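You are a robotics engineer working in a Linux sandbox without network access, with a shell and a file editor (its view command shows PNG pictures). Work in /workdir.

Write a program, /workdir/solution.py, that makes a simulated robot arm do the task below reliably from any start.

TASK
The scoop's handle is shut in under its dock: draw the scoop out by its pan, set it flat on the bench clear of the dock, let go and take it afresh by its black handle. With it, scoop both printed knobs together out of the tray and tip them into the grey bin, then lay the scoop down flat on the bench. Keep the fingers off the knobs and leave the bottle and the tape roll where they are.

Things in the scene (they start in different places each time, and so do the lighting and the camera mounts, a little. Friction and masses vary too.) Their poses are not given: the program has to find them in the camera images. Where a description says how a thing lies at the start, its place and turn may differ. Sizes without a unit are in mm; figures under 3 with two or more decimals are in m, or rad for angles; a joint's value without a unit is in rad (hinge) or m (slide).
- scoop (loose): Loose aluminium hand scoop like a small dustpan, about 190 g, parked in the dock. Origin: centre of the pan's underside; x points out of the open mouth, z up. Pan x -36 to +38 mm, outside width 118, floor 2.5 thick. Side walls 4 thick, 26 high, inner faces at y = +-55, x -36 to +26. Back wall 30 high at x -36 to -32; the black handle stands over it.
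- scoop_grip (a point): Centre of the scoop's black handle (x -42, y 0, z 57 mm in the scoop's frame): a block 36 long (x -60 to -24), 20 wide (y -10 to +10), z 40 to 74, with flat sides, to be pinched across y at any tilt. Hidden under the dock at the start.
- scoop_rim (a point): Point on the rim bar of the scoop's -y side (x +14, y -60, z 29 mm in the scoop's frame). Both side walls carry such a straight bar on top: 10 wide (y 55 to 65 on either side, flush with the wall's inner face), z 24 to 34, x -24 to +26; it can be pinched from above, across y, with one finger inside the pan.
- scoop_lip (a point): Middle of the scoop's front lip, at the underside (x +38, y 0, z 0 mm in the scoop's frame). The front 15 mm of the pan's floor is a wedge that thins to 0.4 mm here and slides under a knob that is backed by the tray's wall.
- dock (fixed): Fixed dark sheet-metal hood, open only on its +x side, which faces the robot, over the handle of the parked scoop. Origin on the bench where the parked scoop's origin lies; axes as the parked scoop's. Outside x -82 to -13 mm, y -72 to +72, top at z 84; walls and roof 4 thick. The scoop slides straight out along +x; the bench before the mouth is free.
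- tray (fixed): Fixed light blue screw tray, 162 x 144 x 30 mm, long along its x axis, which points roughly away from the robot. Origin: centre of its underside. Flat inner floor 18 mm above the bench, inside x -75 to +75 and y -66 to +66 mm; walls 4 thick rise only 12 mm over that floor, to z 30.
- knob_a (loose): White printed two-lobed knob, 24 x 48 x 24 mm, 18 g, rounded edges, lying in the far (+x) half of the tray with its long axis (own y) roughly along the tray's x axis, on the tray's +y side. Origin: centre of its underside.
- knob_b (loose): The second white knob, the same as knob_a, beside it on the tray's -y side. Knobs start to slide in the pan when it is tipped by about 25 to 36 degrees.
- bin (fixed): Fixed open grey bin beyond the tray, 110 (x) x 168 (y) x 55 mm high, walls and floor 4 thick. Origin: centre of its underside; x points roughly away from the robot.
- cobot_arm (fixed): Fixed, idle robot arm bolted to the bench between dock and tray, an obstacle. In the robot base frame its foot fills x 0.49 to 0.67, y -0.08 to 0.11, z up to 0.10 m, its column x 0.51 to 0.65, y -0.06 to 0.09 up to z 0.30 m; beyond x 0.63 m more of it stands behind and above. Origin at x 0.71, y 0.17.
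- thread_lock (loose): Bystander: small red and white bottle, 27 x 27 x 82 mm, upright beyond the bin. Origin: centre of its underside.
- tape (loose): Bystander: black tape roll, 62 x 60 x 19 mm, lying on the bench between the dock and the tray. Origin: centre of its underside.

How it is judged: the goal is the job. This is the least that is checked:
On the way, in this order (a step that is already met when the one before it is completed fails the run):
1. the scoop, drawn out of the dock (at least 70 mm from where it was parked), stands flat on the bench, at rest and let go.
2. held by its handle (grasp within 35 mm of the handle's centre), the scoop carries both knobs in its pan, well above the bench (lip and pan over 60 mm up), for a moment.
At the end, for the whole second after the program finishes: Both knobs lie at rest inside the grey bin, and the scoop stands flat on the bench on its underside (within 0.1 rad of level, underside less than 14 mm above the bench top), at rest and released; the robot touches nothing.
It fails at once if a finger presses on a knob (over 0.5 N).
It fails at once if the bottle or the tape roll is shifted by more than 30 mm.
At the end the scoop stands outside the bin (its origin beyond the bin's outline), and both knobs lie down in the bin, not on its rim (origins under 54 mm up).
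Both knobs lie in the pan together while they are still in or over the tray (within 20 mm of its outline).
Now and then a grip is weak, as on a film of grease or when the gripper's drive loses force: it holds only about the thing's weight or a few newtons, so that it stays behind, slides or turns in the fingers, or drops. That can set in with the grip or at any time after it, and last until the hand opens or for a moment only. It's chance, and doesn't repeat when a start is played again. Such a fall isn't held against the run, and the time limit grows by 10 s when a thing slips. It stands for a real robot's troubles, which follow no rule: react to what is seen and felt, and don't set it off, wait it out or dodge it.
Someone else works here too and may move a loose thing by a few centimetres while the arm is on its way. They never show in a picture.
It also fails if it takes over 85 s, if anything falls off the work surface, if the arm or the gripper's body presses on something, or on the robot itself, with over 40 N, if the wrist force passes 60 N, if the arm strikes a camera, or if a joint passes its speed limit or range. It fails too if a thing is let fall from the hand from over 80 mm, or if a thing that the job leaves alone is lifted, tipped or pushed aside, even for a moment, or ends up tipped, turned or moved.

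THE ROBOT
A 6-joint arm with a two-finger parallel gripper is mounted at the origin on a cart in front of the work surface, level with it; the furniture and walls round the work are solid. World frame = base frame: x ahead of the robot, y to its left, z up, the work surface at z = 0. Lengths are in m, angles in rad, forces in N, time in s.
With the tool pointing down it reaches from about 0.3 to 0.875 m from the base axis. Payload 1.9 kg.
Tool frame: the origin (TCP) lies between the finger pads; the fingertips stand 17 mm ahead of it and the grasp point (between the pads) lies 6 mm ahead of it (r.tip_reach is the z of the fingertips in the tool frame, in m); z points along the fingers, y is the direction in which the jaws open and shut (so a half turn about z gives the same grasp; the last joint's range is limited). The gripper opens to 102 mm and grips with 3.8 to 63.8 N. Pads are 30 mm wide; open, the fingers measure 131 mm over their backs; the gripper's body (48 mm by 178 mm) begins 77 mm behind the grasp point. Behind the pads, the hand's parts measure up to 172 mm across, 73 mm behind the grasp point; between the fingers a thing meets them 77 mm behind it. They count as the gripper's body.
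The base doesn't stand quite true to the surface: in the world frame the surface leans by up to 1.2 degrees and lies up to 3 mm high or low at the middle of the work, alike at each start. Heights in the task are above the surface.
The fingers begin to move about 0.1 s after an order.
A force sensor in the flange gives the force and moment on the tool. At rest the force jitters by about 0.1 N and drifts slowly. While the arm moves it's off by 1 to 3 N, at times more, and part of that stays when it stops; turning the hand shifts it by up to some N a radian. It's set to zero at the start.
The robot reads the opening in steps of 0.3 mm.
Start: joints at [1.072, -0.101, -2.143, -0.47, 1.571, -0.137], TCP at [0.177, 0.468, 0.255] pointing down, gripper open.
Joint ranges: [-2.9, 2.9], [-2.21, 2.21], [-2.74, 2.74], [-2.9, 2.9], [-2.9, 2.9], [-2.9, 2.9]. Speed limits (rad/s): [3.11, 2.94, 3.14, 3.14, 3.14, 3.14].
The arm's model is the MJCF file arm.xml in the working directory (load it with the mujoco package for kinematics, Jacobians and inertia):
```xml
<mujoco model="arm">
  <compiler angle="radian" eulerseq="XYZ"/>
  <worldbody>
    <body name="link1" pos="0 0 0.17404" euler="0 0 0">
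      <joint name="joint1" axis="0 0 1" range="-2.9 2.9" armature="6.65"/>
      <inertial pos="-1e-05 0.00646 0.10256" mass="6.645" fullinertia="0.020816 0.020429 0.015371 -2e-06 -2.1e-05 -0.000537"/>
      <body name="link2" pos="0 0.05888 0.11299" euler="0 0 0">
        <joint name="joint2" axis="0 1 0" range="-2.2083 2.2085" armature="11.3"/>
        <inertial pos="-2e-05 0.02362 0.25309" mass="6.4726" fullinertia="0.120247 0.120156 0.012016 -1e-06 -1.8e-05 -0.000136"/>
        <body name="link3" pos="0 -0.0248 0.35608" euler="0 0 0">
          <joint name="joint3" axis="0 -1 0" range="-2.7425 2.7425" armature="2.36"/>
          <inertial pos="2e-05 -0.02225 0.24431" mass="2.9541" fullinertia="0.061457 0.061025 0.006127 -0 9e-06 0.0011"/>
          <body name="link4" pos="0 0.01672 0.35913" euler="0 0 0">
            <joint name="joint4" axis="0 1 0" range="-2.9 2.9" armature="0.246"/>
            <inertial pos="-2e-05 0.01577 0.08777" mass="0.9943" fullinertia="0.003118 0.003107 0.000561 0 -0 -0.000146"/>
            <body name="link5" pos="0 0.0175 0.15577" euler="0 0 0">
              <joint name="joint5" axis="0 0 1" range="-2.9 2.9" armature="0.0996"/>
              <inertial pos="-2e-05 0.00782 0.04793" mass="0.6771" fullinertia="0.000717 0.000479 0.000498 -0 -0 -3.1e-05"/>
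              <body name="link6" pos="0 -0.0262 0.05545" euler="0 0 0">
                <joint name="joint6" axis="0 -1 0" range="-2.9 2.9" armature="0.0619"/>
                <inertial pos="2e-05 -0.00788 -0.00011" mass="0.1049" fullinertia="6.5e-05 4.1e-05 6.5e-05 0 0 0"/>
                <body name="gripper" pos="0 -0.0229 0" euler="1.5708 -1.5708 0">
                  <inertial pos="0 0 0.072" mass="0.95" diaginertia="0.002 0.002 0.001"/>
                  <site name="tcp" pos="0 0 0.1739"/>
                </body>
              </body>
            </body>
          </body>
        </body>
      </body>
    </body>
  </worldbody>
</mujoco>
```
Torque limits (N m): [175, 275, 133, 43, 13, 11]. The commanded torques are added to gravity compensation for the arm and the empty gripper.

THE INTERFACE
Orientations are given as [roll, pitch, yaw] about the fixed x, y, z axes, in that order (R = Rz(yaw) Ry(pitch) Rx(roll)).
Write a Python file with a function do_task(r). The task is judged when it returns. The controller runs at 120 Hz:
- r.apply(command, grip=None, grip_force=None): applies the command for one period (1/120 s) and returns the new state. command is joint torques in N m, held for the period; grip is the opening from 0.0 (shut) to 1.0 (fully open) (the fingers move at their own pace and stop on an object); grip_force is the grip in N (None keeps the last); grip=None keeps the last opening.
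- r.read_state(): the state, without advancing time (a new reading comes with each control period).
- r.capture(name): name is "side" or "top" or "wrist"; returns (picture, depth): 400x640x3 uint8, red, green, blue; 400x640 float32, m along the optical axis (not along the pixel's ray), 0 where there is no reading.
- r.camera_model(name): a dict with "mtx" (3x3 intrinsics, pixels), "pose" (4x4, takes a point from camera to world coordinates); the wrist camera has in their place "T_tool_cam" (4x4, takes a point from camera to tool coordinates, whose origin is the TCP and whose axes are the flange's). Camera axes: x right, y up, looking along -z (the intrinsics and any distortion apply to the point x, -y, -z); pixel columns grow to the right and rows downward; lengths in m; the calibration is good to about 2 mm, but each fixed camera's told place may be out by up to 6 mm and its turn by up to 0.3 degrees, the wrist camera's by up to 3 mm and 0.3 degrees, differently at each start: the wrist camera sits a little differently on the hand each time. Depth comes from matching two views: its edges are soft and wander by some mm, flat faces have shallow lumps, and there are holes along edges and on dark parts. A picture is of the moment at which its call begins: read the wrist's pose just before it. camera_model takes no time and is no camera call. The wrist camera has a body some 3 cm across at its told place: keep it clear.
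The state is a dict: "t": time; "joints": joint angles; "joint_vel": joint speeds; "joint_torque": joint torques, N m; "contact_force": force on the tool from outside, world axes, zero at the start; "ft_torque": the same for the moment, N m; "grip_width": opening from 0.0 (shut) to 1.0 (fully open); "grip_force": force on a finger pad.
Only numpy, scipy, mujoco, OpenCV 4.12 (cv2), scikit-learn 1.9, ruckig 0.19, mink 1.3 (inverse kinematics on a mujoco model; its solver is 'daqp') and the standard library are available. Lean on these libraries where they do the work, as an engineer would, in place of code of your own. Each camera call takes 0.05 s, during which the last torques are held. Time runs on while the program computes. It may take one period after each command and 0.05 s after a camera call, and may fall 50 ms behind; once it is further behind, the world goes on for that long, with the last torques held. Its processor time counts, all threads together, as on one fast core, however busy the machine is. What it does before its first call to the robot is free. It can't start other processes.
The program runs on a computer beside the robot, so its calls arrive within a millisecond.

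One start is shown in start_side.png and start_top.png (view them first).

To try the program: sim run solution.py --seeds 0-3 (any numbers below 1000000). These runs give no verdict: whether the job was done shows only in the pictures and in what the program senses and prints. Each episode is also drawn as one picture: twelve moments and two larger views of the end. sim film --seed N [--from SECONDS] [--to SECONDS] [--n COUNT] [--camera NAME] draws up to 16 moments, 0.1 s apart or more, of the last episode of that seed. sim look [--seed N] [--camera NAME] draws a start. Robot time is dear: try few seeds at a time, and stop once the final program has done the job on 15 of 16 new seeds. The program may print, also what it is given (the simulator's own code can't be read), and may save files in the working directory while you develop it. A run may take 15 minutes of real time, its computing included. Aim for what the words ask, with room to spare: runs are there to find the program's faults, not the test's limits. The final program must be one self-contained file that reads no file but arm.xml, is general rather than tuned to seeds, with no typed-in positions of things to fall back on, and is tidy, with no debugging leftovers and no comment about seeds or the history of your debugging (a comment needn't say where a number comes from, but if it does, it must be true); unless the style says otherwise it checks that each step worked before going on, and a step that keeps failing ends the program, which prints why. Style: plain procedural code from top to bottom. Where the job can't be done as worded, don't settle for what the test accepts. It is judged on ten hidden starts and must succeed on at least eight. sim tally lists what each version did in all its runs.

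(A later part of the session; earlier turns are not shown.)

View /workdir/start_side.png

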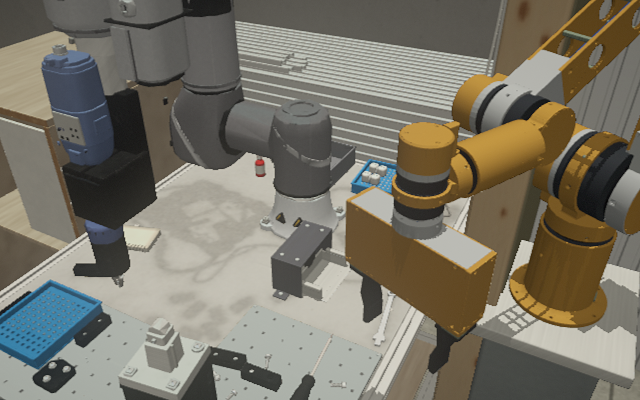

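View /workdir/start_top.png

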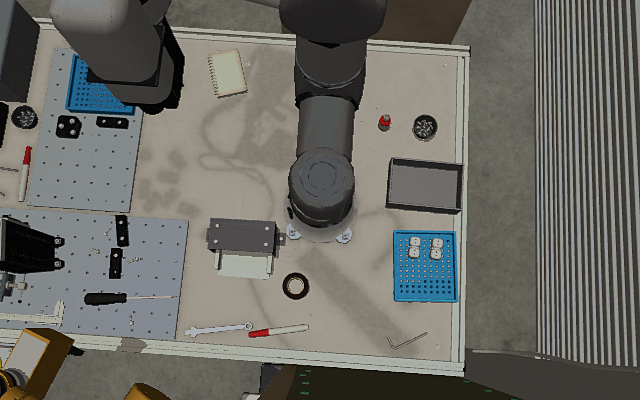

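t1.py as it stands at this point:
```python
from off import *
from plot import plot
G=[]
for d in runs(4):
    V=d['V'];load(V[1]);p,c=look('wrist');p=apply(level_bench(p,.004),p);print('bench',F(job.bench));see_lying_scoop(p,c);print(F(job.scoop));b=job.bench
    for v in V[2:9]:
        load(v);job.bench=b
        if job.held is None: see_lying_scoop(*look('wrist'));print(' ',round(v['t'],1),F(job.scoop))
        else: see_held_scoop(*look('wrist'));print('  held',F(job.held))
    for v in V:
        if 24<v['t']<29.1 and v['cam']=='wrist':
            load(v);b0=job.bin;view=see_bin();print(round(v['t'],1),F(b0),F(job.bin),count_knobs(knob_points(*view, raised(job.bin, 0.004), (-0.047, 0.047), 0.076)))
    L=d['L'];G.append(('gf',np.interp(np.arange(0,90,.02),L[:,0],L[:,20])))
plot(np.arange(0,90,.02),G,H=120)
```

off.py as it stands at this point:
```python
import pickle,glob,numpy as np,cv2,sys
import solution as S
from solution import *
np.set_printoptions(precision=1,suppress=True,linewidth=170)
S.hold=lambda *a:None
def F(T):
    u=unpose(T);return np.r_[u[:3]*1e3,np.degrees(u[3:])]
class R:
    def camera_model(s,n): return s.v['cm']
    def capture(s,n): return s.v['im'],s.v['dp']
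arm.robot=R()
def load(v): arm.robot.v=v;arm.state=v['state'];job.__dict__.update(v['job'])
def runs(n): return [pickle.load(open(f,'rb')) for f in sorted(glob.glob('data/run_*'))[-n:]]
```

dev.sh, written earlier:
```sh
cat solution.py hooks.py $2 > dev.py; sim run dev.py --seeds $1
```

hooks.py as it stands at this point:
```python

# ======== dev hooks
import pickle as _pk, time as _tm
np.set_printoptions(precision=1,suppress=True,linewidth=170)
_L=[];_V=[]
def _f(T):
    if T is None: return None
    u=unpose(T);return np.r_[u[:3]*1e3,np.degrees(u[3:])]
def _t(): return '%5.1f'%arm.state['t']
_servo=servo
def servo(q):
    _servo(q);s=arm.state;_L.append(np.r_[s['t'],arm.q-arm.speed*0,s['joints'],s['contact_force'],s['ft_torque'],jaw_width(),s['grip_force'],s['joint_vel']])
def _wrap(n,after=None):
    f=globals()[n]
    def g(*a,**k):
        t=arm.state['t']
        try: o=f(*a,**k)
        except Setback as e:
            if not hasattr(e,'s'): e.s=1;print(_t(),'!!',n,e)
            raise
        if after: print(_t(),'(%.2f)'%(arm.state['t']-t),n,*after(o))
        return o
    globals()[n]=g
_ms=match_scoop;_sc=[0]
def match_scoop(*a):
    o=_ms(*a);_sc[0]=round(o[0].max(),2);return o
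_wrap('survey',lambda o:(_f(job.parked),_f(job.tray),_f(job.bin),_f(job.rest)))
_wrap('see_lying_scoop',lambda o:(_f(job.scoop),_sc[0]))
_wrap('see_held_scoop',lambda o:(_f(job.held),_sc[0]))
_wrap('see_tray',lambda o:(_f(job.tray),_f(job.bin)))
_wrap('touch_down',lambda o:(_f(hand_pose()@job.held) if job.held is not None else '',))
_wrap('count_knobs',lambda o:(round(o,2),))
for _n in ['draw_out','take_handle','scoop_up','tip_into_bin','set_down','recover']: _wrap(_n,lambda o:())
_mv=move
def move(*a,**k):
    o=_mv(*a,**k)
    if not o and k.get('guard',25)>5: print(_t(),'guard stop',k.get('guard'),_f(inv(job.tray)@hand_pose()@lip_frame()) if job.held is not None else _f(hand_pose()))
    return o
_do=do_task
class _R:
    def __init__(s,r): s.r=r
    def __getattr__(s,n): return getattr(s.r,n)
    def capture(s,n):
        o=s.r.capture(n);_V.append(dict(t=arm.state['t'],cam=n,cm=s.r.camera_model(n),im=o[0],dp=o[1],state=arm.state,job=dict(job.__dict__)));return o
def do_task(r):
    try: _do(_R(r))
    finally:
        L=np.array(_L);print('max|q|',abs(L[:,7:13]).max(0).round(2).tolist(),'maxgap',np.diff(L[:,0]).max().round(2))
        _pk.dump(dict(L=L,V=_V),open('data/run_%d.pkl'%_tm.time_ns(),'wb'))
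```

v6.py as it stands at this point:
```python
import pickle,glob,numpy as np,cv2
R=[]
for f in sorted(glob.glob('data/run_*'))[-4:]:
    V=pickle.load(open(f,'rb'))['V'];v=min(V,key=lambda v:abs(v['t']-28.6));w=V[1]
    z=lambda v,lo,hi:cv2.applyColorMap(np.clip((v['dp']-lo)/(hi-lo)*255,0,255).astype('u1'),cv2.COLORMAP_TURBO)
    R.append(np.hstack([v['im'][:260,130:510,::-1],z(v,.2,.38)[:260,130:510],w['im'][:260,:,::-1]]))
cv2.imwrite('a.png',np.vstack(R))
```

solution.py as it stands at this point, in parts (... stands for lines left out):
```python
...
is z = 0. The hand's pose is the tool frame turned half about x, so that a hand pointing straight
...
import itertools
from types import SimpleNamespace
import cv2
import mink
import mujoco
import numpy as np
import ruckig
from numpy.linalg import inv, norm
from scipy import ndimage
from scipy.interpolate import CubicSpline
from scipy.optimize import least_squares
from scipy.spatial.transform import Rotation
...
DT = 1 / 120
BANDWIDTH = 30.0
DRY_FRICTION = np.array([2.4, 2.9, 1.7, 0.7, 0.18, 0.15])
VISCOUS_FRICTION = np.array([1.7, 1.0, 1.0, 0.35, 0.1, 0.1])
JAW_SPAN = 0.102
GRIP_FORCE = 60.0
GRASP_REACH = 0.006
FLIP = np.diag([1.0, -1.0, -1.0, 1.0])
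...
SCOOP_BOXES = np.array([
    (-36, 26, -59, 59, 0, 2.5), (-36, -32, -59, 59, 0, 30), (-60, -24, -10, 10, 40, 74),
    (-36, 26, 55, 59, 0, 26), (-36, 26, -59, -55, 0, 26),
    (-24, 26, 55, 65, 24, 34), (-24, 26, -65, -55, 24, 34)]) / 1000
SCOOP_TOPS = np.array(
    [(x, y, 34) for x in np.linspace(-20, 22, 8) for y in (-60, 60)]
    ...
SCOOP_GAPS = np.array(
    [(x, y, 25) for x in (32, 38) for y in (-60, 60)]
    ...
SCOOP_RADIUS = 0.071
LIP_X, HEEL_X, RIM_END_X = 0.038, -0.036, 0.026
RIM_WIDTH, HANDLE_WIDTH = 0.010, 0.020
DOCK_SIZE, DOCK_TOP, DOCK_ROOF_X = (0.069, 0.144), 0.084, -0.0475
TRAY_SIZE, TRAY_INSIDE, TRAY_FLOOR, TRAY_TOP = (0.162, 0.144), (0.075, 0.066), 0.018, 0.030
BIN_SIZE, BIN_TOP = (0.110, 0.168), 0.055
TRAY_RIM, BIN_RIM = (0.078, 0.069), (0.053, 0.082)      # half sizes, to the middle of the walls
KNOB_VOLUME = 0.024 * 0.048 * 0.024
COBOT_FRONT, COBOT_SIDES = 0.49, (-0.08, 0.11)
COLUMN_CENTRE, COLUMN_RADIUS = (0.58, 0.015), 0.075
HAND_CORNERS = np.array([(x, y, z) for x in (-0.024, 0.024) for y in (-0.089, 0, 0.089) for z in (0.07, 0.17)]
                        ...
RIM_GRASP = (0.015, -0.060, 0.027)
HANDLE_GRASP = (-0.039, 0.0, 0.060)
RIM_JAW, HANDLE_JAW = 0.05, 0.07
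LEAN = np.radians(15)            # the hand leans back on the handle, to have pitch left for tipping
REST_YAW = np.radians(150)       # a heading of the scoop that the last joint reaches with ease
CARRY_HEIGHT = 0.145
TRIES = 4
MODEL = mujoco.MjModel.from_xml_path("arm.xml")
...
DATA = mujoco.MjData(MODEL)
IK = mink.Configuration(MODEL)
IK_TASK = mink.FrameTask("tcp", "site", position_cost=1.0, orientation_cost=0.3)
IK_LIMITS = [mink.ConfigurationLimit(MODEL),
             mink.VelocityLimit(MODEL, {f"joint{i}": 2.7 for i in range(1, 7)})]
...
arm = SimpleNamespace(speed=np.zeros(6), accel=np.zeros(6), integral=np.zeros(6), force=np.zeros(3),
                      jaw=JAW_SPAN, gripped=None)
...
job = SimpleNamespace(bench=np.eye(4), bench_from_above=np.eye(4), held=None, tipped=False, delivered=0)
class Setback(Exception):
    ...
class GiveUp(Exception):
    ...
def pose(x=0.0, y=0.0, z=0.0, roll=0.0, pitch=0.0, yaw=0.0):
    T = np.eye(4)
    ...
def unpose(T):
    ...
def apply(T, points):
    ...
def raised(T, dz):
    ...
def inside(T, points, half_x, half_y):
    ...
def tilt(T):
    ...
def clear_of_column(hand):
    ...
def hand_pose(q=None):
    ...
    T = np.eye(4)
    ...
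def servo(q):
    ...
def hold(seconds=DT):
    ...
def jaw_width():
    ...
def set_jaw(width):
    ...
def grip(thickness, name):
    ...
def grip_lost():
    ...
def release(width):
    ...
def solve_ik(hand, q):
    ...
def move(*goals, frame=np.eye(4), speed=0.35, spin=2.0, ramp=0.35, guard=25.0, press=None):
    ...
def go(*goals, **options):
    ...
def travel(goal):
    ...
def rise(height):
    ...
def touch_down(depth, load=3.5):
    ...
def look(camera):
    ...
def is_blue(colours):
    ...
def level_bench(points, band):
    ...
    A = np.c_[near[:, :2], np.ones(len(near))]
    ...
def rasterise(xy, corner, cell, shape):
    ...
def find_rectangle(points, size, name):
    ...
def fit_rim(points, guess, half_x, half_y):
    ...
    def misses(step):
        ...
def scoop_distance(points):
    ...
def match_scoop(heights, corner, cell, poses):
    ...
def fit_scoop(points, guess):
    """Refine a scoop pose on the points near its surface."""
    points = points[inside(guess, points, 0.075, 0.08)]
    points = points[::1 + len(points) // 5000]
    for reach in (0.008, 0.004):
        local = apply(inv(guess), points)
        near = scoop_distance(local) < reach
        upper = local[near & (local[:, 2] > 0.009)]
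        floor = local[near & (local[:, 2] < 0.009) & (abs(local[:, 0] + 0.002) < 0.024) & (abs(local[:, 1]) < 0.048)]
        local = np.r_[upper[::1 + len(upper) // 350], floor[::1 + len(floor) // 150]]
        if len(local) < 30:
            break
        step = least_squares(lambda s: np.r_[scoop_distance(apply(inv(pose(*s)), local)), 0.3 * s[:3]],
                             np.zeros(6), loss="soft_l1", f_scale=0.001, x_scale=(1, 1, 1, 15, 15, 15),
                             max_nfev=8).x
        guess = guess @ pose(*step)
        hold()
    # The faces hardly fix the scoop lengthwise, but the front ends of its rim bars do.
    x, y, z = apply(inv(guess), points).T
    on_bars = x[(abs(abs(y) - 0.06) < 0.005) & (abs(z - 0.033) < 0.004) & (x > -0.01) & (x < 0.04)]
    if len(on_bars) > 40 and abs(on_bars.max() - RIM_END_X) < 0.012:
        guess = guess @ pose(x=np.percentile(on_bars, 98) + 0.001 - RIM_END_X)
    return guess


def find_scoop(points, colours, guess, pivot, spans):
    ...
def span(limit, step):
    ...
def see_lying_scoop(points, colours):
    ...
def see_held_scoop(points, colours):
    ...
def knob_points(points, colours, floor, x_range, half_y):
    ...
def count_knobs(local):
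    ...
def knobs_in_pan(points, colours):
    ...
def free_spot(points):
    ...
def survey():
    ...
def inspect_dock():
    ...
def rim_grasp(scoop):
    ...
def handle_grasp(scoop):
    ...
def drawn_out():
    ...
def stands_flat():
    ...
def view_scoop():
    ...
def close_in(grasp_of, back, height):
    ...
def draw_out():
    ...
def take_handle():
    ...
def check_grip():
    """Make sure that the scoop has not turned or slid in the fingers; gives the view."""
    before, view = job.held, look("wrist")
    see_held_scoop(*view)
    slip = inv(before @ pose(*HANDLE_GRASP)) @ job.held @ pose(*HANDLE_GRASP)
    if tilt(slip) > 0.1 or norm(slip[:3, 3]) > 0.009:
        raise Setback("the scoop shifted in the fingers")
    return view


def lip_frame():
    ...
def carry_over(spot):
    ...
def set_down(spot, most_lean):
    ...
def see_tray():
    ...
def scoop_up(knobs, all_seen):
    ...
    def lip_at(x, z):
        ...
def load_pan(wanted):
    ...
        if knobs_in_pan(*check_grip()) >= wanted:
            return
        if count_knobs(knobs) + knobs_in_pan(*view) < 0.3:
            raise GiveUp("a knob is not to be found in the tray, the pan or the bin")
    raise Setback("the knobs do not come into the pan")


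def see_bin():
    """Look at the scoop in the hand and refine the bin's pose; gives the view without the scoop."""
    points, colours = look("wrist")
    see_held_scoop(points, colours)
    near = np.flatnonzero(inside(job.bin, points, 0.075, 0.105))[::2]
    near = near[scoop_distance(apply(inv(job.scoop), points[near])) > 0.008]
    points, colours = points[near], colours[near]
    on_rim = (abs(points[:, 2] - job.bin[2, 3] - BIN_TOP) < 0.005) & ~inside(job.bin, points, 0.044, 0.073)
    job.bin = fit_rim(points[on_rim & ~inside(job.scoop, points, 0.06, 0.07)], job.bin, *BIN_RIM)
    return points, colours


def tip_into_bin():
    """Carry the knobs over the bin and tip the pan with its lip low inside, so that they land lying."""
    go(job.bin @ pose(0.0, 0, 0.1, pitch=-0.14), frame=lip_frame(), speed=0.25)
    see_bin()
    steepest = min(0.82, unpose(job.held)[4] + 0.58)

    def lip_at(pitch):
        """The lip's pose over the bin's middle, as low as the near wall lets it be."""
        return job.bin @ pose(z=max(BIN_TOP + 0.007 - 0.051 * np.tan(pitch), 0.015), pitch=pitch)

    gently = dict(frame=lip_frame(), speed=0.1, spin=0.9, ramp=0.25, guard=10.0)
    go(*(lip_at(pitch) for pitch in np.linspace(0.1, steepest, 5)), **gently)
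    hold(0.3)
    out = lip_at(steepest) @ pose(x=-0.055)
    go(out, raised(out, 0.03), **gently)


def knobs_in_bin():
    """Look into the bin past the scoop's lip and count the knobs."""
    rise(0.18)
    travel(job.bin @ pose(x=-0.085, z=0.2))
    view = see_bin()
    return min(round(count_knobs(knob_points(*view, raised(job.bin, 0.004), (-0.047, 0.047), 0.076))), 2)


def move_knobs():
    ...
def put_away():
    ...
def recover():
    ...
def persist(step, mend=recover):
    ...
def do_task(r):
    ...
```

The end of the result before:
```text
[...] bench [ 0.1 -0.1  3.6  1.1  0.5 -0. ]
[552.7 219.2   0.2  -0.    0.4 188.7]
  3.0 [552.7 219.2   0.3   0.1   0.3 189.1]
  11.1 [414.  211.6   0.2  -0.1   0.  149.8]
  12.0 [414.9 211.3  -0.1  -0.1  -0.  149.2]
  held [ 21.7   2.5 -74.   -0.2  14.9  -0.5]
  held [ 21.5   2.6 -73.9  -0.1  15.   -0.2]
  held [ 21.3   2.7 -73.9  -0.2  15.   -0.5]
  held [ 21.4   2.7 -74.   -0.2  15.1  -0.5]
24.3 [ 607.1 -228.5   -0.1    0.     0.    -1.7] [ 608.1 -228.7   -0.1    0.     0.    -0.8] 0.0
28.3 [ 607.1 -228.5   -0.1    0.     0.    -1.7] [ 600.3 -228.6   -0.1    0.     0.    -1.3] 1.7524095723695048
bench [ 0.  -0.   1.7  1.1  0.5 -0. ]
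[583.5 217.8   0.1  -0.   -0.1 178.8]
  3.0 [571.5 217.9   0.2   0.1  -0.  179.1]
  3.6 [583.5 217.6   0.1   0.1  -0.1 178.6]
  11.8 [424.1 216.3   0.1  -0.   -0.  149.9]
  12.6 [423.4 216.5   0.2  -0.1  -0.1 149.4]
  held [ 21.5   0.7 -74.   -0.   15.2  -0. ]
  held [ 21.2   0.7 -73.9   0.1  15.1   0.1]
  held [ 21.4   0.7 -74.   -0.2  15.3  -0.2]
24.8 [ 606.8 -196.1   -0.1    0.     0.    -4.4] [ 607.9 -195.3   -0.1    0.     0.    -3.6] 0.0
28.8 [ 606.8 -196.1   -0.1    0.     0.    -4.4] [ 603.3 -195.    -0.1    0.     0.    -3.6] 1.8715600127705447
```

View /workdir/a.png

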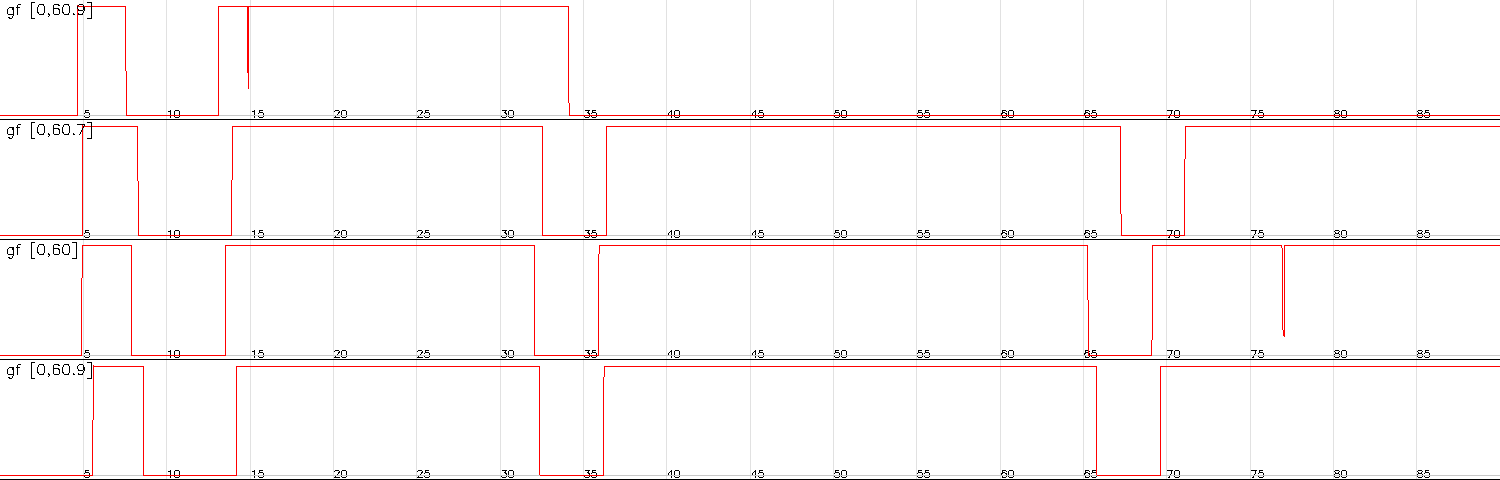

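```bash
cd /workdir; cat ed.py - > e1.py <<'E'
rep('(x > -0.01) & (x < 0.04)]','(x > -0.02) & (x < 0.045)]')
rep('RIM_END_X) < 0.012','RIM_END_X) < 0.022')
rep('98) + 0.001 -','98) + 0.0015 -')
cut('def see_bin','def tip_into_bin','''def see_bin():
    """Look at the scoop in the hand; gives the view of the bin round it."""
    points, colours = look("wrist")
    see_held_scoop(points, colours)
    near = np.flatnonzero(inside(job.bin, points, 0.075, 0.105))[::2]
    near = near[scoop_distance(apply(inv(job.scoop), points[near])) > 0.008]
    return points[near], colours[near]


''')
rep('''    see_bin()
    steepest''','''    points = see_bin()[0]
    on_rim = (abs(points[:, 2] - job.bin[2, 3] - BIN_TOP) < 0.005) & ~inside(job.bin, points, 0.044, 0.073)
    job.bin = fit_rim(points[on_rim & ~inside(job.scoop, points, 0.06, 0.07)], job.bin, *BIN_RIM)
    steepest''')
rep('''    view = see_bin()
    return min(round(count_knobs(knob_points(*view, raised(job.bin, 0.004), (-0.047, 0.047), 0.076))), 2)''','''    knobs = knob_points(*see_bin(), raised(job.bin, 0.004), (-0.046, 0.046), 0.075)
    return min(round(count_knobs(knobs) + 0.1), 2)''')
rep('''        raise Setback("the scoop shifted in the fingers")
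''','''        raise Setback("the scoop shifted in the fingers")
    if arm.state["grip_force"] < GRIP_FORCE / 2:
        raise Setback("the grip has gone weak")
''')
rep('"""Make sure that the scoop has not turned or slid in the fingers;','"""Make sure that the grip is firm and the scoop has not turned or slid in it;')
open('solution.py','w').write(s)
E
python3 e1.py; python3 t1.py | head -0
python3 - <<'E'
s=open('/workdir/hooks.py').read()
s=s.replace("_wrap('see_held_scoop',lambda o:(_f(job.held),_sc[0]))","""_sh=see_held_scoop
def see_held_scoop(*a):
    b=job.held;_sh(*a)
    if norm((b-job.held)[:3,3])>.003 or _sc[0]<.8: print(_t(),'held',_f(b),'->',_f(job.held),_sc[0])""")
s=s.replace("_wrap('count_knobs',lambda o:(round(o,2),))","""_ck=count_knobs;_C=[]
def count_knobs(l):
    o=_ck(l);_C.append(round(float(o),2));return o""")
s=s.replace("['draw_out','take_handle','scoop_up','tip_into_bin','set_down','recover']","['recover']").replace("_wrap('touch_down'","#").replace("_wrap('see_tray'","#")
s=s.replace("print('max|q|'","w=L[(L[:,20]<40)&(L[:,20]>0)&(abs(np.gradient(L[:,19]))<2e-4)&(L[:,19]<.025),0];print('weak',np.unique(w.round(1)),'counts',_C,'max|q|'")
open('/workdir/hooks.py','w').write(s)
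E
cat > fin.py <<'E'
import pickle,glob,numpy as np,cv2,sys
R=[]
for f in sorted(glob.glob('data/run_*'))[-int(sys.argv[1]):]:
    V=pickle.load(open(f,'rb'))['V'];k=[i for i,v in enumerate(V) if v['job']['tipped']] or [-1]
    R.append(np.hstack([V[i]['im'][:260,160:480,::-1] for i in (k[0],k[-1],-1)]))
if len(R)%2: R.append(R[0]*0)
cv2.imwrite('a.png',np.vstack([np.hstack(R[i:i+2]) for i in range(0,len(R),2)]))
E
bash dev.sh 5-10; python3 fin.py 6
```

View /workdir/a.png

```text
seed 5: ran (35.75 s, 0.25 s of it while the program computed)
  peaks (forces smoothed over 0.04 s; joint_speed as a share of its limit): {'wrist_N': 18.13, 'joint_speed': 0.68}
  printed:
      0.2 (0.17) survey [450.8 212.8   0.    0.    0.  170.2] [ 463.6 -205.6    0.     0.     0.    -2.2] [ 617.8 -208.4    0.     0.     0.    -5.7] [342. 226.   0.   0.   0. 150.]
      1.8 (0.09) see_lying_scoop [453.4 210.6   0.1  -0.1  -0.  168.6] 0.55
      2.8 (0.09) see_lying_scoop [452.9 210.6  -0.    0.    0.2 168.1] 0.45
      6.6 guard stop 15.0 [-163.   441.6    3.7   -0.4    0.8  153.5]
    draw_out: the hand met something on its way
     10.1 (0.04) see_lying_scoop [350.1 226.7   1.4  -1.    0.5 153.1] 1.0
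     10.6 (0.04) see_lying_scoop [349.9 226.9   1.4  -0.9   0.2 153.2] 0.99
     11.4 (0.04) see_lying_scoop [350.1 226.4   1.8  -0.8   0.5 153.4] 0.96
     13.7 held [ 22.6  -0.1 -74.3  -0.   14.9  -0.1] -> [ 15.6  -0.8 -75.8  -0.7  19.6  -0.5] 0.91
     34.2 (0.09) see_lying_scoop [366.1 222.7   1.   -0.2  -0.3 149.4] 0.91
    Done: both knobs are in the bin and the scoop stands on the bench.
    weak [] counts [0.02, 2.08, 2.0, 1.89] max|q| [1.07, 0.72, 2.6, 1.95, 1.88, 2.47] maxgap 0.06
seed 6: ran (37.05 s, 0.38 s of it while the program computed)
  peaks (forces smoothed over 0.04 s; joint_speed as a share of its limit): {'wrist_N': 5.1, 'joint_speed': 0.77}
  printed:
      0.2 (0.17) survey [549.2 222.5   0.    0.    0.  183.3] [ 474.5 -230.5    0.     0.     0.    -1.6] [ 679.2 -213.1    0.     0.     0.    -2.8] [414. 222.   0.   0.   0. 150.]
      2.0 (0.09) see_lying_scoop [549.7 219.6   0.2  -0.    0.1 184.6] 0.5
      3.0 (0.04) see_lying_scoop [549.8 219.9   0.4  -0.1   0.5 186.1] 0.43
     11.2 (0.09) see_lying_scoop [418.1 216.7   0.1   0.1  -0.2 150. ] 0.97
     12.1 (0.09) see_lying_scoop [418.7 216.5   0.    0.1   0.2 149.8] 0.97
     35.5 (0.04) see_lying_scoop [414.5 218.2  -0.    0.1   0.1 149.7] 0.97
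    Done: both knobs are in the bin and the scoop stands on the bench.
    weak [5.  5.1 5.2 5.3 5.4 5.5 5.6 5.7 5.8 5.9 6.  6.1 6.2 6.3 6.4 6.5 6.6 6.7 6.8 6.9 7.  7.1 7.2 7.3 7.4 7.5 7.6 7.7 7.8] counts [0.03, 2.09, 2.05, 1.94] max|q| [1.07, 0.95, 2.59, 1.72, 1.83, 2.46] maxgap 0.08
seed 7: ran (36.19 s, 0.26 s of it while the program computed)
  peaks (forces smoothed over 0.04 s; joint_speed as a share of its limit): {'wrist_N': 2.98, 'joint_speed': 0.68}
  printed:
      0.2 (0.17) survey [534.8 228.7   0.    0.    0.  177.1] [ 432.4 -194.3    0.     0.     0.    -2.6] [ 605.3 -184.     0.     0.     0.     3.1] [414. 226.   0.   0.   0. 150.]
      1.9 (0.04) see_lying_scoop [532.5 229.7   0.1   0.    0.1 177.1] 0.55
      2.9 (0.09) see_lying_scoop [533.3 229.9   0.4   0.1   0.3 177.8] 0.43
     10.9 (0.04) see_lying_scoop [416.7 222.6   0.   -0.3   0.  150. ] 0.99
     11.7 (0.09) see_lying_scoop [417.  222.4  -0.1  -0.3   0.1 150.4] 0.96
     34.7 (0.10) see_lying_scoop [414.7 226.9  -0.2  -0.2   0.1 150.9] 0.94
    Done: both knobs are in the bin and the scoop stands on the bench.
    weak [4.9 5.  5.1 5.2 5.3 5.4 5.5 5.6 5.7 5.8 5.9 6.  6.1 6.2 6.3 6.4 6.5 6.6 6.7 6.8 6.9 7.  7.1 7.2 7.3 7.4 7.5 7.6] counts [0.0, 1.99, 2.04, 2.0] max|q| [1.07, 0.7, 2.68, 1.88, 1.83, 2.45] maxgap 0.07
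seed 8: ran (36.29 s, 0.37 s of it while the program computed)
  peaks (forces smoothed over 0.04 s; joint_speed as a share of its limit): {'wrist_N': 4.27, 'joint_speed': 0.74}
  printed:
      0.2 (0.17) survey [507.4 212.7   0.    0.    0.  179.7] [ 429.3 -195.6    0.     0.     0.     3.3] [ 637.6 -203.2    0.     0.     0.    -0.8] [402. 214.   0.   0.   0. 150.]
      1.9 (0.09) see_lying_scoop [508.  218.7   0.2  -0.    0.3 179. ] 0.53
      2.9 (0.09) see_lying_scoop [507.2 218.8   0.3   0.   -0.  179.9] 0.4
     10.7 (0.04) see_lying_scoop [404.1 216.9   0.1  -0.4  -0.2 149.6] 0.99
     11.5 (0.04) see_lying_scoop [404.5 216.6  -0.1  -0.4  -0.2 149.6] 0.97
     34.8 (0.10) see_lying_scoop [413.9 218.9  -0.1  -0.4  -0.1 150.1] 1.0
    Done: both knobs are in the bin and the scoop stands on the bench.
    weak [] counts [0.02, 2.05, 2.14, 1.96] max|q| [1.07, 0.81, 2.66, 1.81, 1.86, 2.46] maxgap 0.07
seed 9: ran (36.4 s, 0.11 s of it while the program computed)
  peaks (forces smoothed over 0.04 s; joint_speed as a share of its limit): {'wrist_N': 3.95, 'joint_speed': 0.71}
  printed:
      0.2 (0.17) survey [543.2 228.    0.    0.    0.  173.7] [ 468.2 -223.4    0.     0.     0.     3. ] [ 646.9 -197.9    0.     0.     0.     3.9] [414. 222.   0.   0.   0. 150.]
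      2.0 (0.09) see_lying_scoop [537.3 224.1   0.3  -0.    0.6 173.1] 0.49
      3.1 (0.10) see_lying_scoop [537.1 223.8   0.1  -0.    0.3 172.7] 0.4
     11.2 (0.04) see_lying_scoop [407.8 219.3   0.4  -0.   -0.5 150.5] 0.99
     12.0 (0.04) see_lying_scoop [408.4 219.    0.4  -0.   -0.6 149.3] 0.94
     34.9 (0.04) see_lying_scoop [414.1 226.9   0.3  -0.1  -0.5 150.3] 1.0
    Done: both knobs are in the bin and the scoop stands on the bench.
    weak [5.1 5.2 5.3 5.4 5.5 5.6 5.7 5.8 5.9 6.  6.1 6.2 6.3 6.4 6.5 6.6 6.7 6.8 6.9 7.  7.1 7.2 7.3 7.4 7.5 7.6 7.7 7.8] counts [0.03, 2.02, 2.1, 1.93] max|q| [1.07, 0.81, 2.59, 1.71, 1.87, 2.46] maxgap 0.07
seed 10: ran (36.15 s)
  peaks (forces smoothed over 0.04 s; joint_speed as a share of its limit): {'wrist_N': 5.26, 'joint_speed': 0.74}
  printed:
      0.2 (0.17) survey [557.4 233.2   0.    0.    0.  177.8] [ 500.5 -204.     0.     0.     0.    -4. ] [ 667.3 -199.     0.     0.     0.     5.4] [414. 230.   0.   0.   0. 150.]
      2.0 (0.04) see_lying_scoop [553.2 234.4   0.2   0.1   0.4 178.3] 0.58
      2.8 (0.04) see_lying_scoop [553.4 234.4   0.   -0.    0.4 178.2] 0.46
     10.9 (0.04) see_lying_scoop [411.4 227.    0.4   0.2  -0.5 149.9] 0.96
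     11.6 (0.04) see_lying_scoop [411.2 227.2  -0.1   0.1  -0.  149.6] 0.97
     34.6 (0.04) see_lying_scoop [414.4 229.8  -0.    0.3  -0.2 149.9] 0.94
    Done: both knobs are in the bin and the scoop stands on the bench.
    weak [] counts [0.01, 2.11, 2.0, 1.93] max|q| [1.07, 0.89, 2.6, 1.75, 1.82, 2.44] maxgap 0.06
seed 5 drawn, picture: /workdir/pics/film_29_5.png
seed 6 drawn, picture: /workdir/pics/film_29_6.png
seed 7 drawn, picture: /workdir/pics/film_29_7.png
seed 8 drawn, picture: /workdir/pics/film_29_8.png
seed 9 drawn, picture: /workdir/pics/film_29_9.png
seed 10 drawn, picture: /workdir/pics/film_29_10.png
6 run
Exception ignored on flushing sys.stdout:
BrokenPipeError: [Errno 32] Broken pipe
```

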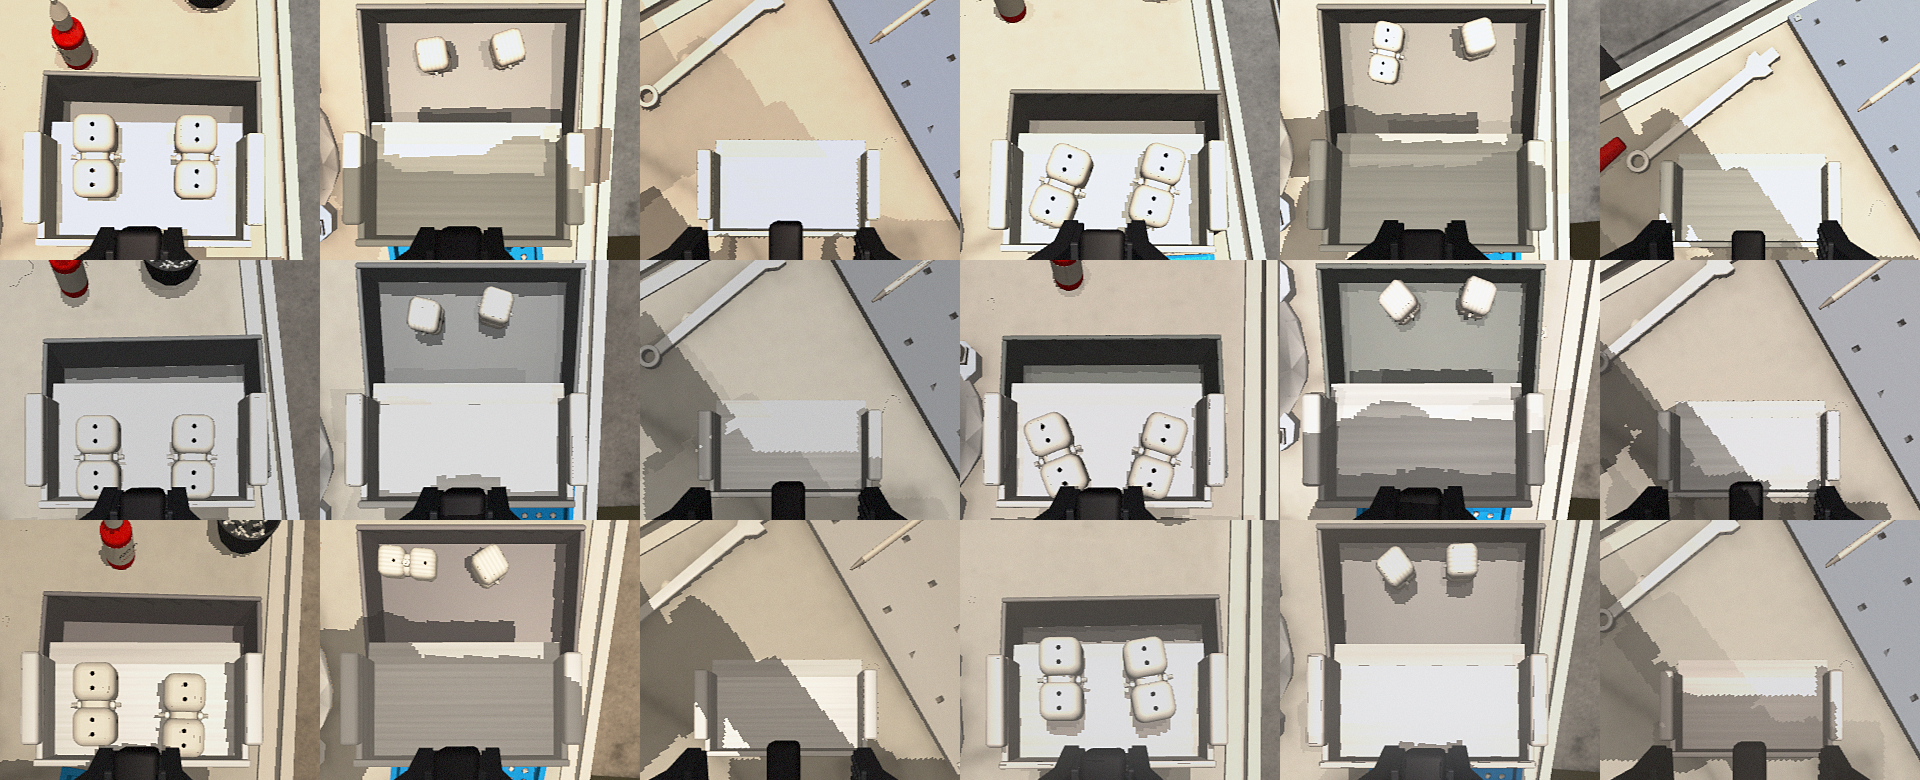

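```bash
cd /workdir; sim film --seed 10 --from 24.6 --to 27.6 --n 16 --camera wrist; python3 - <<'E'
import pickle,glob,numpy as np
np.set_printoptions(precision=1,suppress=True,linewidth=170)
for f in sorted(glob.glob('data/run_*'))[-6:]:
    d=pickle.load(open(f,'rb'));L=d['L'];k=(L[:,0]>4.5)&(L[:,0]<8);print(d['V'][1]['job']['parked'][0,3].round(3),L[k,20][::30],L[k,19][100]*1e3)
E
```

```text
picture: /workdir/pics/part_0_10.png
0.507 [ 0. 60. 60. 60. 60. 60. 60. 60. 60. 60. 60. 60.  0.  0.] 9.523734797959985
0.451 [ 0.  59.9 59.9 59.9 60.  60.  60.  60.  60.4  0.   0.   0.   0.   0. ] 9.523734797959985
0.549 [ 0.   0.  60.   6.5  6.5  6.5  6.5  6.5  6.5  6.5  6.5  6.5  6.5  6.5] 9.863868183601413
0.535 [ 0.  60.   3.9  3.8  3.8  3.8  3.8  3.8  3.8  3.8  3.8  3.8  3.8  0. ] 9.863868183601413
0.557 [ 0. 60. 60. 60. 60. 60. 60. 60. 60. 60. 60. 60. 60.  0.] 9.523734797959985
0.543 [ 0.   0.  59.9  7.   7.   7.   7.   7.   7.   7.   7.   7.   7.   7. ] 9.863868183601413
```

View /workdir/pics/part_0_10.png

```bash
cd /workdir; cat > t2.py <<'E'
from off import *
d=[d for d in runs(6) if d['V'][1]['job']['parked'][0,3]<.46][0];V=d['V'];out=[]
for v in (V[0],V[1],V[3],V[-2]):
    load(v);job.bench=V[2]['job']['bench'];job.bench_from_above=V[2]['job']['bench_from_above'];p,c=look(v['cam'])
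    cell=.002 if v['cam']=='wrist' else .004;n=int(.4/cell);cells,ok=rasterise(p[:,:2],(.2,0),cell,(n,n));t=np.zeros((n,n));k=t.copy();np.add.at(t,cells,p[ok,2]);np.add.at(k,cells,1)
    z=cv2.applyColorMap(np.clip((t/np.maximum(k,1)+.004)/.016*255,0,255).astype('u1'),cv2.COLORMAP_TURBO);z[k==0]=0
    z=cv2.resize(z[::-1,::-1],(600,600),interpolation=0)
    for x in (.3,.4,.5): cv2.line(z,(0,int((.6-x)*1500)),(600,int((.6-x)*1500)),(255,)*3);cv2.line(z,(int((.6-x)*1500),0),(int((.6-x)*1500),600),(255,)*3)
    out.append(z)
cv2.imwrite('a.png',np.vstack([np.hstack(out[:2]),np.hstack(out[2:])]))
E
python3 t2.py
```

View /workdir/a.png

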